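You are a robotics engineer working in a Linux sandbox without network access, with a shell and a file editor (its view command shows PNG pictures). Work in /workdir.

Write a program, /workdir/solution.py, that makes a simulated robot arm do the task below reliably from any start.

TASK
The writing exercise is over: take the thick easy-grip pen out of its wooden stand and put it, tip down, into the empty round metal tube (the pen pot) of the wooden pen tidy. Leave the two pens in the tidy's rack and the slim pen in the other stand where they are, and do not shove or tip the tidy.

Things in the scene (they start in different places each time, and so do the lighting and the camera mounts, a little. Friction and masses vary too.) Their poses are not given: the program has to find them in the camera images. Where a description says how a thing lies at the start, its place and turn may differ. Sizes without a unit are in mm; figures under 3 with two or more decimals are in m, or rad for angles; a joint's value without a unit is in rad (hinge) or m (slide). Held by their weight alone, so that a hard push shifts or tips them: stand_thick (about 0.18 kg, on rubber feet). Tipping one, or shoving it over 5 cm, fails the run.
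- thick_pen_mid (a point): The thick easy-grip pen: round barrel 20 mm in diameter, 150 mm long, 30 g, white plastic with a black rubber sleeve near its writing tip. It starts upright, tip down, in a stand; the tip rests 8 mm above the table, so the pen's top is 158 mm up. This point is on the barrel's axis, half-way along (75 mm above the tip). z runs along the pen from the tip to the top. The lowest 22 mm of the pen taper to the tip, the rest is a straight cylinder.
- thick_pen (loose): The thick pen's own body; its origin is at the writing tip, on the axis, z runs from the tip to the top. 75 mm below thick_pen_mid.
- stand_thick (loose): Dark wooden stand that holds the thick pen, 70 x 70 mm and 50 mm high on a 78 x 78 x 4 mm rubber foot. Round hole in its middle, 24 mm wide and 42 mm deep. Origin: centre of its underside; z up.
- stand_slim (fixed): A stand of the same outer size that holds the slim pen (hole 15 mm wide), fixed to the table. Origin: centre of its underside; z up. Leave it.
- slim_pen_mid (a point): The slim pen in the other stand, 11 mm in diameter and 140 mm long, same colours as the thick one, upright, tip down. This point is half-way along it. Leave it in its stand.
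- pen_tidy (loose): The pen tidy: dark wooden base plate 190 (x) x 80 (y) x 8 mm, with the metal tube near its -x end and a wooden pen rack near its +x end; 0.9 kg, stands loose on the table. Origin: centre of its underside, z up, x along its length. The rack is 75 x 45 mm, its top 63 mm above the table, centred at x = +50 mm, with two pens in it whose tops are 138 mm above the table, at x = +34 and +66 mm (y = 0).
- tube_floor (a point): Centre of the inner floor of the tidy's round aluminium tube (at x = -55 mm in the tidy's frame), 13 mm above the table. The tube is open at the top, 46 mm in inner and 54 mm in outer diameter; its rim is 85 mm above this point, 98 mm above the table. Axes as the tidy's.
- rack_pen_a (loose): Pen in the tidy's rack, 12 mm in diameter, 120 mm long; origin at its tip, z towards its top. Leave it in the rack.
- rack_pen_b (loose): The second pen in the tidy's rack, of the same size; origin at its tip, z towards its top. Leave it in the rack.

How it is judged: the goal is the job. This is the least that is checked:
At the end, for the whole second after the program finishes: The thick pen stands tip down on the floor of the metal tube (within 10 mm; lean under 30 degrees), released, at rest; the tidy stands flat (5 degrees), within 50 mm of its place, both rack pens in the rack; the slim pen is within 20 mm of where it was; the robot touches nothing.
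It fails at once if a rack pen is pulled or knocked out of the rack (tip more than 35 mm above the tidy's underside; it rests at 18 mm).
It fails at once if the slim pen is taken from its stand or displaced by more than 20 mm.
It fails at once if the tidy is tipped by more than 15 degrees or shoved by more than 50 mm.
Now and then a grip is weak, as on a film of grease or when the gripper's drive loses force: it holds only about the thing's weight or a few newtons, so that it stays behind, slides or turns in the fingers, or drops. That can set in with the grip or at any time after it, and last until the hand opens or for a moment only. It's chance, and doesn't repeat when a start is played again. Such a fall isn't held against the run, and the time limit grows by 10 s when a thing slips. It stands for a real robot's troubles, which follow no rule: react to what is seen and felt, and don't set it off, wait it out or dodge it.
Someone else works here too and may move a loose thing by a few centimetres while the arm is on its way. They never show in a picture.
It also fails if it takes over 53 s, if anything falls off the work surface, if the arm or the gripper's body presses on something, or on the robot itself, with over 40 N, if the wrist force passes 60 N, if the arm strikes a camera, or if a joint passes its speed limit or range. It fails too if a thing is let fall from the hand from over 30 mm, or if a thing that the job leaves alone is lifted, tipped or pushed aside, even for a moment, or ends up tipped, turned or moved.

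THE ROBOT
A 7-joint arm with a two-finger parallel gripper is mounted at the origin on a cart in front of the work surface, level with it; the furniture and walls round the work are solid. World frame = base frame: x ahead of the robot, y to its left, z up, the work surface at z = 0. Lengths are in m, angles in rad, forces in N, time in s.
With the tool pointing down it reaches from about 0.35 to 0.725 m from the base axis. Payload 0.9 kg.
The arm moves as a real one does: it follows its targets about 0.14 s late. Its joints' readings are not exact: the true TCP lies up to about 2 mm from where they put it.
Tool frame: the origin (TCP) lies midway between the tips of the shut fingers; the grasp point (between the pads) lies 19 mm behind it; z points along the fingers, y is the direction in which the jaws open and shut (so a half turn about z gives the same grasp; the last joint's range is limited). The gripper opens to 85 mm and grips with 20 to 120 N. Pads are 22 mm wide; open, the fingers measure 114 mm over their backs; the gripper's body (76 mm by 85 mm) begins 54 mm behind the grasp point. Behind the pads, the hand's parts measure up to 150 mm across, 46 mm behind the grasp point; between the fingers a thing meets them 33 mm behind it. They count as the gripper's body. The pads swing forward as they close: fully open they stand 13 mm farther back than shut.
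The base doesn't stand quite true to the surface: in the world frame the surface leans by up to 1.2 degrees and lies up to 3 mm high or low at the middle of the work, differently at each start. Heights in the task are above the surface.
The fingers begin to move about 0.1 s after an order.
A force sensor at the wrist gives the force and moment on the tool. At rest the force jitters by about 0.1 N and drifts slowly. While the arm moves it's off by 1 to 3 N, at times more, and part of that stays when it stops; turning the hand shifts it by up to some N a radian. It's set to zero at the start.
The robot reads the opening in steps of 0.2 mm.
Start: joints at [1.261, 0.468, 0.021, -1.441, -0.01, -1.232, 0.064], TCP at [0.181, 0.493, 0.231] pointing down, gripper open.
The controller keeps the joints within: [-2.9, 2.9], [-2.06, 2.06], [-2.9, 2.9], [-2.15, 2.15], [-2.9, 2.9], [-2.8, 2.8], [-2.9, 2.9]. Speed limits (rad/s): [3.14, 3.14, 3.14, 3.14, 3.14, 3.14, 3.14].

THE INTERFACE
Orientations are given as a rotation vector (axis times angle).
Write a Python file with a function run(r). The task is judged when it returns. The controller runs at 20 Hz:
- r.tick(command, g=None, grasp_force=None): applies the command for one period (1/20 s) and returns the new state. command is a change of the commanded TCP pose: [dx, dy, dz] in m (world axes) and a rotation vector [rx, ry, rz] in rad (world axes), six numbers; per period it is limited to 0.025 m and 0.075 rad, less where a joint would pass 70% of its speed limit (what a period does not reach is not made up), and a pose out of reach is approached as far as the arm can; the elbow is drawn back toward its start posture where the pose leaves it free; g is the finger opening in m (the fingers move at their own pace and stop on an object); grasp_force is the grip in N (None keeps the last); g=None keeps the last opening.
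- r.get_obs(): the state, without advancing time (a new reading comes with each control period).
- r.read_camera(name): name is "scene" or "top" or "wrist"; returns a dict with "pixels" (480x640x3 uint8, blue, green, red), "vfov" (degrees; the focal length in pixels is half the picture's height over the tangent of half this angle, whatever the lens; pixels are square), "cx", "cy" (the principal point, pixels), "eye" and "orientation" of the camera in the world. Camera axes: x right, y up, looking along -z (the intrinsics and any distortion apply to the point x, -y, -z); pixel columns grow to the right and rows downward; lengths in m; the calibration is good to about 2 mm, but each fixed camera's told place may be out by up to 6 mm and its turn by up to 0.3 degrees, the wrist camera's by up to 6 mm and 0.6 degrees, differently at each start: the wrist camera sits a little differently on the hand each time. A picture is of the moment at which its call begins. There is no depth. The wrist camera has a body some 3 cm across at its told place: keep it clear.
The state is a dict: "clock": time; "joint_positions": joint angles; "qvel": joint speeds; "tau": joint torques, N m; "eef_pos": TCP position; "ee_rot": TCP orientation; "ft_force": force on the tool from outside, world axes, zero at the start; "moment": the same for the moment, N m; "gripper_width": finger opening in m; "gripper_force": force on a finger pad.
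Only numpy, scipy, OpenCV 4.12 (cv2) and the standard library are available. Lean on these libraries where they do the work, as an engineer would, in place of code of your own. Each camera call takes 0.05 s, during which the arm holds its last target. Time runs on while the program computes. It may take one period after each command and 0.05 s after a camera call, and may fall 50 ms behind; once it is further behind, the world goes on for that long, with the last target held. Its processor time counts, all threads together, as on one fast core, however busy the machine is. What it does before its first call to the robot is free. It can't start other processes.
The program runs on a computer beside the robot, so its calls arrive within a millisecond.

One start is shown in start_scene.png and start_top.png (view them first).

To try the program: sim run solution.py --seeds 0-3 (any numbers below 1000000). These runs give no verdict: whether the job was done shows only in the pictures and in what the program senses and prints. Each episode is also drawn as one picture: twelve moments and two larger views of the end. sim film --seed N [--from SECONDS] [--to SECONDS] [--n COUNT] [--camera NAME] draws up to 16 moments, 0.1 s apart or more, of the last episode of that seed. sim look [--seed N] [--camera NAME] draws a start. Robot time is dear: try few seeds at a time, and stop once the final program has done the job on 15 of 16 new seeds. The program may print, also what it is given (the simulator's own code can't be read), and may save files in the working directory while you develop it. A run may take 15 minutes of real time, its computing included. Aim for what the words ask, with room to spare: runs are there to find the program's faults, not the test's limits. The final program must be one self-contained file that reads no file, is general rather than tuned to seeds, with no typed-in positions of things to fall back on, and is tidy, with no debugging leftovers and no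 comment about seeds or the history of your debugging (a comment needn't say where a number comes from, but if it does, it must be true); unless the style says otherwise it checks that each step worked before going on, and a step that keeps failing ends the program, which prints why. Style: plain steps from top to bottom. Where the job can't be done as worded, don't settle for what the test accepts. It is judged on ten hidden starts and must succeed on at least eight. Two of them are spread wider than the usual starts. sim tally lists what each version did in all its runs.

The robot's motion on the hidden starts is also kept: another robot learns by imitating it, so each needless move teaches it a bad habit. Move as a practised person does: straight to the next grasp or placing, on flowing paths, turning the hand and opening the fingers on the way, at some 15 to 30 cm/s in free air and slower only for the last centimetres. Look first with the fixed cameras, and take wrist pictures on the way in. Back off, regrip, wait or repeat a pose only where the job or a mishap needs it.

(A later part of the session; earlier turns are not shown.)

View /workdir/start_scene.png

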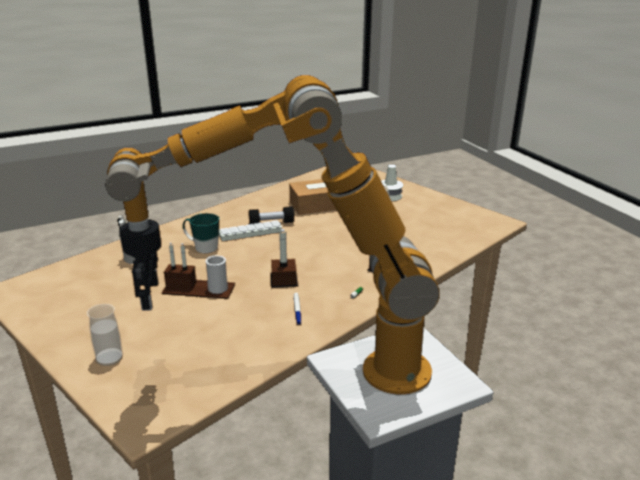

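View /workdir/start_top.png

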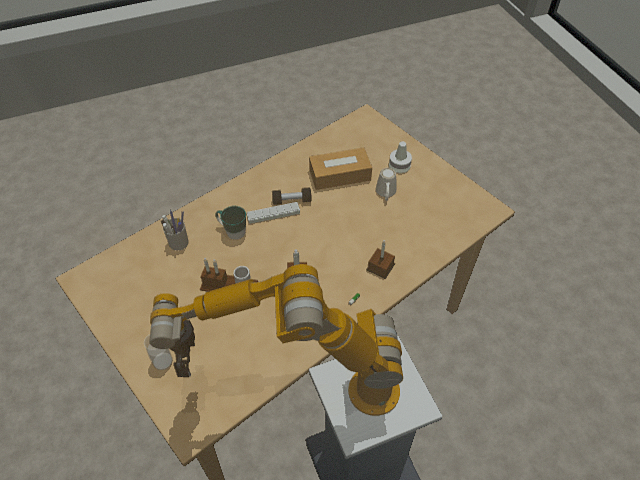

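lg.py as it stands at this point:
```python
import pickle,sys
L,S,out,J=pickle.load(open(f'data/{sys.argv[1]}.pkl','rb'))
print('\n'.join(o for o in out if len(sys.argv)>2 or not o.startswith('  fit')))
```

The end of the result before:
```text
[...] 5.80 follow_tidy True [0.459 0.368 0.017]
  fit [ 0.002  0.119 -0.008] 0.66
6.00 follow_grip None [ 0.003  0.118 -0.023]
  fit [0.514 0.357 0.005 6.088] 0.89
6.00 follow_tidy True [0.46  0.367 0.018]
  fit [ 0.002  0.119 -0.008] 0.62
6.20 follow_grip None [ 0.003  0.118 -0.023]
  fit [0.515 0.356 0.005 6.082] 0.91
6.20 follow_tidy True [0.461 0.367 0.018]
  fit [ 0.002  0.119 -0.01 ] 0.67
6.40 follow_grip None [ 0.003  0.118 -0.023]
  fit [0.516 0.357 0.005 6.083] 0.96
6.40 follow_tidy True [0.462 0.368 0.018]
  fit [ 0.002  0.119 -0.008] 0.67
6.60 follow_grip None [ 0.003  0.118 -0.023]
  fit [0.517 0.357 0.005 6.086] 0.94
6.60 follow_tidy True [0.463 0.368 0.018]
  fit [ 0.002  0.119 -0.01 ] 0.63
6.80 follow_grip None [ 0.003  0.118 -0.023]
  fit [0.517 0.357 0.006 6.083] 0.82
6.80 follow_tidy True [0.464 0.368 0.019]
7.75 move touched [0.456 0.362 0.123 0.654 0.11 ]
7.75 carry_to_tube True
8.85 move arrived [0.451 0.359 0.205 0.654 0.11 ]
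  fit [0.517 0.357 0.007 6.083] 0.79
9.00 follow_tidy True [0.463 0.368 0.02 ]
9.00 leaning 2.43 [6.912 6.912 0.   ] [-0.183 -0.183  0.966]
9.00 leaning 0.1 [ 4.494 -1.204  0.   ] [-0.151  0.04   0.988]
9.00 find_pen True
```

```bash
cd /workdir; python3 lg.py a1; cat > tr.py <<'E'
import pickle,sys,numpy as np
np.set_printoptions(precision=1,suppress=True,linewidth=200)
L,S,out,J=pickle.load(open(f'data/{sys.argv[1]}.pkl','rb'));a,b=map(float,sys.argv[2:4]);k=int(sys.argv[4]) if len(sys.argv)>4 else 1
for (c0,o0,_),(c,o,g) in list(zip(L,L[1:]))[::k]:
    if a<=o['clock']<=b: print('%.2f'%o['clock'],c[:3]*1e3,o['eef_pos']*1e3,'v %.2f'%(np.linalg.norm(o['eef_pos']-o0['eef_pos'])/(o['clock']-o0['clock'])),o['ft_force'],'%.1f %.0f'%(o['gripper_width']*1e3,o['gripper_force']))
E
python3 tr.py a0 2.4 9
cat > ws.py <<'E'
import pickle,sys,numpy as np,cv2
L,S,out,J=pickle.load(open(f'data/{sys.argv[1]}.pkl','rb'));a,b=map(float,sys.argv[2:4])
T=[]
for n,c,o in S:
    if a<=o['clock']<=b:
        im=cv2.resize(c['pixels'],None,fx=.7,fy=.7,interpolation=cv2.INTER_AREA);cv2.putText(im,'%.2f'%o['clock'],(5,20),0,.6,(0,0,255),2);T.append(im)
if len(T)>16: T=[T[i] for i in np.linspace(0,len(T)-1,16).astype(int)]
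T+=[T[0]*0]*(-len(T)%4)
cv2.imwrite('m.png',np.vstack([np.hstack(T[k:k+4]) for k in range(0,len(T),4)]))
E
python3 ws.py a0 3.4 12
```

View /workdir/m.png

```text
0.35 find_things None [0.404 0.356 0.    2.653] [ 0.555 -0.251  0.     1.047  0.     0.   ] [ 0.444 -0.013  0.     1.309] [2.221 3.812 2.296]
0.42 choose_grasp (np.float64(-0.42479848874785103), 0.126, 0)
3.48 follow_pen False [ 0.555 -0.251  0.     1.047  0.     0.   ]
3.67 follow_pen True [ 0.565 -0.259 -0.001  0.995  0.015 -0.011]
3.88 follow_pen True [ 0.564 -0.258 -0.002  0.987  0.015 -0.003]
4.08 follow_pen True [ 0.554 -0.262 -0.026  0.99   0.026  0.007]
4.28 follow_pen True [ 0.555 -0.257 -0.017  0.956  0.024 -0.002]
4.47 follow_pen True [ 0.563 -0.258 -0.001  0.987  0.011  0.004]
4.88 move arrived [ 0.563 -0.259  0.114 -0.425 -0.008]
5.28 close_on_pen True [0.    0.124 0.   ] 0.019006000000000002 [-0.018  0.678 -1.412]
5.33 follow_grip None [0.    0.124 0.   ]
5.53 follow_grip None [0.    0.124 0.   ]
5.72 follow_grip None [0.    0.124 0.   ]
5.92 follow_grip None [0.    0.124 0.   ]
6.12 follow_grip None [0.    0.124 0.   ]
6.33 follow_grip None [0.    0.124 0.   ]
6.53 follow_grip None [0.    0.124 0.   ]
6.72 follow_grip None [0.    0.124 0.   ]
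6.92 follow_grip None [0.    0.124 0.   ]
7.12 follow_grip None [0.    0.124 0.   ]
7.33 follow_grip None [0.    0.124 0.   ]
7.53 follow_grip None [0.    0.124 0.   ]
7.72 follow_grip None [0.    0.124 0.   ]
7.72 follow_tidy True [0.449 0.323 0.01 ]
7.92 follow_grip None [0.    0.124 0.   ]
7.92 follow_tidy True [0.451 0.323 0.01 ]
8.12 follow_grip None [0.    0.124 0.   ]
8.12 follow_tidy True [0.452 0.323 0.011]
8.32 follow_grip None [0.    0.124 0.   ]
8.32 follow_tidy True [0.453 0.323 0.011]
8.53 follow_grip None [0.    0.124 0.   ]
8.53 follow_tidy True [0.454 0.323 0.01 ]
9.72 move touched [0.446 0.318 0.119 0.631 0.087]
9.72 carry_to_tube True
10.82 move arrived [0.443 0.315 0.205 0.631 0.087]
10.97 follow_tidy True [0.454 0.323 0.012]
10.97 leaning 2.5 [0.463 0.    0.   ] [-0.156  0.     0.988]
10.97 leaning -0.87 [ 2.332 -0.625  0.   ] [-0.101  0.027  0.995]
10.97 find_pen True
2.40 [ 8.6 -9.1 -0.1] [471.5 180.5 229.3] v 0.25 [ 5.5 -3.8 -0.9] 73.2 0
2.45 [ 8.6 -9.1 -0.1] [480.  171.4 229.2] v 0.25 [ 5.3 -2.5 -0.4] 66.3 0
2.50 [ 8.6 -9.2 -0.1] [488.6 162.1 229.1] v 0.25 [ 4.9 -3.9 -0.6] 59.0 0
2.60 [ 13.7 -14.6  -0.2] [504.8 143.9 229. ] v 0.24 [ 6.1 -6.2 -0.1] 49.9 0
2.65 [ 12.1 -12.9  -0.2] [510.8 137.  229. ] v 0.18 [ 5.4 -3.4  0.2] 49.9 0
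2.70 [ 8.6 -9.1 -0.1] [519.  128.  229.3] v 0.24 [ 5.  -2.5 -1. ] 49.9 0
2.80 [ 14.6 -13.7  -0.6] [538.3 107.  229.3] v 0.28 [ 8.3 -6.  -1.4] 49.9 0
2.85 [ 8.9 -9.1 -0.3] [544.8  99.4 229. ] v 0.20 [ 5.9 -5.8  0.8] 49.9 0
2.90 [ 8.4 -8.7 -0.4] [553.   91.5 229. ] v 0.23 [ 6.4 -5.7  0.8] 49.9 0
3.00 [ 13.  -15.   -2.3] [570.6  74.6 228.2] v 0.24 [ 6.4 -8.3  0.7] 49.9 0
3.05 [ 8.1 -9.  -3.5] [576.8  67.7 227.4] v 0.19 [ 5.5 -6.1  1.5] 49.9 0
3.10 [ 5.2 -5.7 -5.4] [584.4  59.5 226.4] v 0.23 [ 7.4 -4.1  1.3] 49.9 0
3.20 [  5.2  -5.8 -15. ] [598.8  43.4 220.4] v 0.22 [ 7.2 -8.2  0.1] 49.9 0
3.25 [  1.2  -1.4 -10.7] [602.1  38.9 215.7] v 0.15 [ 6.5 -7.2  2. ] 49.9 0
3.30 [  0.5  -0.6 -10.3] [605.7  36.  207.8] v 0.18 [ 6.2 -7.8 -0.1] 49.9 0
3.40 [ -0.3  -0.5 -18.4] [611.1  33.5 188.8] v 0.20 [ 6.5 -7.6 -0. ] 49.9 0
3.45 [-0.  -0.1 -8.2] [611.6  33.1 180.6] v 0.16 [ 6.2 -6.7  2. ] 49.9 0
3.50 [-0.  -0.  -7.3] [612.3  32.8 170.8] v 0.20 [ 7.8 -6.2 -0.7] 49.9 0
3.60 [-0.7  0.1 -9.3] [611.2  32.9 152.7] v 0.18 [ 6.  -6.3 -2.1] 49.9 0
3.65 [-0.1  0.  -4.8] [611.1  32.9 146.7] v 0.12 [ 6.3 -6.8 -0.5] 49.9 0
3.70 [-0.1  0.  -4. ] [611.4  33.  141. ] v 0.11 [ 6.9 -7.2  0.4] 49.9 0
3.75 [-0.   0.  -3.3] [611.   32.9 135.7] v 0.11 [ 6.7 -6.6 -0.3] 49.9 0
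3.80 [-0.   0.  -2.5] [610.6  32.9 131. ] v 0.09 [ 7.1 -7.   0.4] 49.9 0
3.85 [-0.   0.  -1.8] [610.5  33.  127.1] v 0.08 [ 7.4 -6.8  0.1] 49.9 0
3.90 [-0.   0.  -1.2] [610.4  33.1 123.7] v 0.07 [ 7.  -7.  -0.7] 49.9 0
3.95 [-0.   0.  -0.9] [610.4  33.2 121. ] v 0.05 [ 6.7 -6.2 -0.3] 49.9 0
4.00 [0. 0. 0.] [610.4  33.3 119.1] v 0.04 [ 6.2 -6.2 -0.1] 49.9 0
4.05 [0. 0. 0.] [610.3  33.2 117.8] v 0.03 [ 6.8 -6.5  0.1] 49.9 0
4.10 [0. 0. 0.] [610.3  33.2 117. ] v 0.02 [ 6.9 -6.7  0.1] 44.2 0
4.15 [0. 0. 0.] [610.3  33.2 116.4] v 0.01 [ 6.8 -6.7  0. ] 36.7 0
4.20 [0. 0. 0.] [610.2  33.2 115.9] v 0.01 [ 7.  -6.7  0.3] 29.2 0
4.25 [0. 0. 0.] [610.1  33.2 115.3] v 0.01 [ 6.9 -7.1  0.5] 21.7 0
4.30 [0. 0. 0.] [610.2  33.4 114.9] v 0.01 [ 6.8 -5.8  4.1] 19.0 40
4.35 [0. 0. 0.] [610.4  33.6 114.8] v 0.01 [ 6.5 -5.8  4.5] 19.0 40
4.45 [-0. -0.  7.] [610.3  33.6 115.1] v 0.00 [ 6.6 -5.7  2.7] 18.1 88
4.50 [-0.  -0.   5.2] [610.4  33.5 115.7] v 0.01 [ 7.4 -6.4 -1.4] 18.1 88
4.55 [-0. -0.  7.] [609.2  33.  117.9] v 0.05 [ 7.6 -5.9 -1.7] 18.1 88
4.65 [-0.1 -0.  20. ] [608.1  32.8 127.8] v 0.10 [ 7.4 -6.8 -0.7] 18.1 88
4.70 [-0.1  0.  13.2] [608.3  32.9 134.4] v 0.13 [ 6.6 -7.8 -1.8] 18.1 88
4.75 [-0.1  0.  13.5] [607.9  33.  144.7] v 0.21 [ 5.9 -7.9 -0.6] 18.1 88
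4.85 [-0.2  0.1 20. ] [609.4  33.1 170. ] v 0.25 [ 7.3 -7.6  0.5] 18.1 88
4.90 [-0.3  0.4 20. ] [609.6  33.1 180.1] v 0.20 [ 7.9 -7.5 -0.7] 18.1 88
4.95 [-0.5  1.  13.8] [608.4  33.2 192.4] v 0.25 [ 7.1 -6.5 -1.7] 18.1 88
5.05 [-3.8  5.  18.6] [609.1  34.1 222.2] v 0.30 [ 7.2 -7.2  1.1] 18.1 88
5.10 [-2.8  5.4  7.4] [609.1  34.9 233. ] v 0.22 [ 6.4 -5.7 -1.9] 18.1 88
5.15 [-3.4  7.   4.9] [606.8  36.1 243.3] v 0.21 [ 4.7 -8.1 -1.9] 18.1 88
5.25 [-8.4 17.6  4.6] [602.   44.3 261.1] v 0.20 [ 6.5 -8.4  1.6] 18.1 88
5.30 [-5.3 11.2  1.1] [600.2  50.3 266.5] v 0.17 [ 9.1 -8.8  0.3] 18.1 88
5.35 [-5.3 11.4  0.4] [595.2  59.7 269.7] v 0.22 [ 7.2 -7.2  1.4] 18.1 88
5.45 [-8.4 18.1  0.1] [584.6  82.6 273. ] v 0.25 [ 5.5 -4.8  0.8] 18.1 88
5.50 [-7.5 16.2  0. ] [580.7  91.3 273.6] v 0.19 [ 6.  -7.6  0.7] 18.1 88
5.55 [-5.3 11.5 -0. ] [575.8 101.8 273.5] v 0.23 [ 7.  -6.2  2. ] 18.1 88
5.65 [-8.4 18.1 -0. ] [563.5 127.8 273.5] v 0.29 [ 4.7 -3.5  1.1] 18.1 88
5.70 [-7.5 16.2 -0. ] [559.3 137.2 273.7] v 0.21 [ 6.8 -6.3  1.3] 18.1 88
5.75 [-5.3 11.5 -0. ] [554.4 147.9 273.7] v 0.24 [ 7.2 -7.3  1.2] 18.1 88
5.85 [-10.   17.2   1.8] [542.3 173.6 273.6] v 0.28 [ 5.7 -3.5 -0.1] 18.1 88
5.90 [-9.6 17.5  1.3] [537.7 182.9 273.9] v 0.21 [ 6.7 -6.9  1.3] 18.1 88
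5.95 [-9.1 17.8  0.7] [531.9 193.4 274.6] v 0.24 [ 8.6 -5.8  1.4] 18.1 88
6.05 [-8.2 18.2  0.5] [516.4 222.4 276.5] v 0.33 [ 5.  -2.   0.8] 18.1 88
6.10 [-8.3 18.1  0.3] [510.4 234.1 277.4] v 0.26 [ 6.2 -3.3  1.2] 18.1 88
6.15 [-5.3 11.5  0. ] [504.8 246.2 278. ] v 0.27 [ 5.1 -4.2  1.5] 18.1 88
6.25 [-7.8 18.4 -0.2] [492.  273.7 278.3] v 0.30 [ 3.1 -2.3  0.9] 18.1 88
6.30 [-7.1 16.  -0.8] [487.6 283.3 278.3] v 0.21 [ 3.9 -5.4  0.7] 18.1 88
6.35 [-4.9 10.7 -1.7] [483.  294.  278.5] v 0.23 [ 4.8 -4.6  1.7] 18.1 88
6.45 [-7.  16.7 -8.5] [471.4 319.1 278.5] v 0.28 [ 3.7 -0.7  0.4] 18.1 88
6.50 [-3.1  7.1 -8.5] [467.8 328.3 277.6] v 0.20 [ 2.8 -3.5  1.3] 18.1 88
6.55 [-1.6  3.6 -9.5] [464.8 338.  273.8] v 0.22 [ 2.9 -3.8  1.4] 18.1 88
6.65 [ -0.6   2.7 -19.8] [457.6 352.9 259.2] v 0.22 [ 4.7 -1.5 -0. ] 18.1 88
6.70 [ -0.2   1.2 -17.3] [456.1 356.5 251.9] v 0.17 [ 6.  -2.7  3.4] 18.1 88
6.75 [ -0.    0.2 -11.6] [455.7 360.5 241. ] v 0.23 [ 4.4 -2.3  2.4] 18.1 88
6.85 [  0.4   0.5 -18.8] [453.5 363.  214. ] v 0.27 [ 5.3 -2.3  0.4] 18.1 88
6.90 [ 0.1  0.1 -9.1] [453.3 363.1 204.1] v 0.20 [ 3.2 -2.3  3.1] 18.1 88
6.95 [ 0.   0.  -8.2] [454.3 363.9 193.7] v 0.21 [ 4.1 -1.8  1.6] 18.1 88
7.00 [ 0.   0.  -7.4] [454.4 364.  183. ] v 0.21 [ 4.4 -2.   1. ] 18.1 88
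7.05 [ 0.   0.  -6.6] [454.3 363.8 173.3] v 0.19 [ 4.2 -2.9  1.1] 18.1 88
7.10 [ 0.   0.  -5.8] [454.4 363.7 164.8] v 0.17 [ 4.6 -1.7  1.3] 18.1 88
7.15 [ 0.  0. -5.] [454.5 363.7 157.5] v 0.15 [ 4.9 -1.1  1.8] 18.1 88
7.20 [ 0.   0.  -4.2] [454.7 363.6 151.2] v 0.13 [ 3.8 -2.1  0.7] 18.1 88
7.25 [ 0.   0.  -3.5] [454.9 363.5 145.5] v 0.11 [ 3.9 -1.4 -0.2] 18.1 88
7.30 [ 0.   0.  -2.7] [455.2 363.1 140.4] v 0.10 [ 4.2 -2.2  0.3] 18.1 88
7.35 [ 0.  0. -2.] [455.3 362.7 136. ] v 0.09 [ 4.9 -2.3  1.1] 18.1 88
7.40 [ 0.   0.  -1.3] [455.3 362.4 132.3] v 0.07 [ 4.1 -1.8  1.3] 18.1 88
7.45 [ 0.  0. -1.] [455.3 362.2 129.4] v 0.06 [ 4.  -1.4  0.5] 18.1 88
7.50 [ 0.  0. -1.] [455.3 362.1 127.3] v 0.04 [ 4.2 -2.   0.7] 18.1 88
7.55 [ 0.  0. -1.] [455.2 362.1 125.8] v 0.03 [ 4.8 -1.9  0.5] 18.1 88
7.60 [ 0.  0. -1.] [455.3 362.1 124.6] v 0.02 [ 4.4 -1.8  0.4] 18.1 88
7.65 [ 0.  0. -1.] [455.4 362.1 123.5] v 0.02 [ 4.  -2.2  0.6] 18.1 88
7.70 [ 0.  0. -1.] [455.6 362.2 122.8] v 0.01 [ 2.6 -2.4 10. ] 18.1 89
7.75 [0.6 0.7 4.7] [455.8 362.4 122.7] v 0.01 [ 1.3 -3.  13.9] 18.1 89
7.80 [0. 0. 0.] [455.8 362.4 122.7] v 0.00 [ 2.  -2.9 12.8] 18.1 89
7.85 [0. 0. 0.] [455.7 362.3 122.7] v 0.00 [ 2.7 -2.9  9.7] 18.1 89
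7.90 [0. 0. 0.] [455.3 362.2 122.6] v 0.01 [ 4.6 -1.5  1.4] 24.1 0
7.95 [0. 0. 0.] [454.8 361.9 122.5] v 0.01 [ 4.1 -2.   1.1] 31.4 0
8.00 [0. 0. 0.] [454.7 361.8 122.8] v 0.01 [ 4.1 -2.1  1. ] 38.9 0
8.05 [-0.2 -0.1  1.7] [454.9 362.  123.1] v 0.01 [ 4.3 -1.8  0.8] 46.2 0
8.10 [-0.3 -0.2  3.5] [455.1 362.  123.5] v 0.01 [ 4.5 -1.8  1.3] 53.7 0
8.15 [-0.5 -0.4  5.2] [454.9 361.9 123.9] v 0.01 [ 4.  -2.2  1. ] 59.4 0
8.20 [-0.6 -0.5  7. ] [454.4 361.5 125. ] v 0.03 [ 3.9 -1.7  0.2] 59.9 0
8.25 [-0.7 -0.6  8.7] [453.8 361.  128.4] v 0.07 [ 4.6 -2.7 -0.2] 59.9 0
8.30 [-0.7 -0.5  9.1] [453.4 360.6 134.4] v 0.12 [ 4.9 -2.6  0.2] 59.9 0
8.35 [-0.5 -0.4  8.1] [453.1 360.4 142.4] v 0.16 [ 3.2 -3.4  1.3] 59.9 0
8.40 [-0.4 -0.3  7.3] [452.8 360.1 151.3] v 0.18 [ 4.3 -2.5  2.1] 59.9 0
8.45 [-0.2 -0.2  6.5] [452.6 359.9 160. ] v 0.17 [ 2.9 -2.5  1.5] 59.9 0
8.50 [-0.1 -0.1  5.7] [452.3 359.5 168. ] v 0.16 [ 4.1 -2.   1.2] 59.9 0
8.55 [-0.1 -0.   4.9] [452.2 359.3 175.2] v 0.14 [ 4.6 -2.7  0.8] 59.9 0
8.60 [-0.  -0.   4.1] [452.  359.1 181.5] v 0.13 [ 4.6 -2.7  0.5] 59.9 0
8.65 [-0.  -0.   3.3] [451.9 358.9 187.1] v 0.11 [ 4.1 -3.9  0.2] 59.9 0
8.70 [-0.  -0.   2.6] [451.8 358.8 191.8] v 0.09 [ 4.2 -2.9  1.5] 59.9 0
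8.75 [-0.  -0.   1.8] [451.8 358.8 195.8] v 0.08 [ 5.1 -1.8  1.5] 59.9 0
8.80 [-0.  -0.   1.2] [451.8 358.7 199. ] v 0.06 [ 4.7 -1.9  0.9] 59.9 0
8.85 [-0.  -0.   0.9] [451.8 358.7 201.4] v 0.05 [ 3.7 -1.8  0.6] 59.9 0
```

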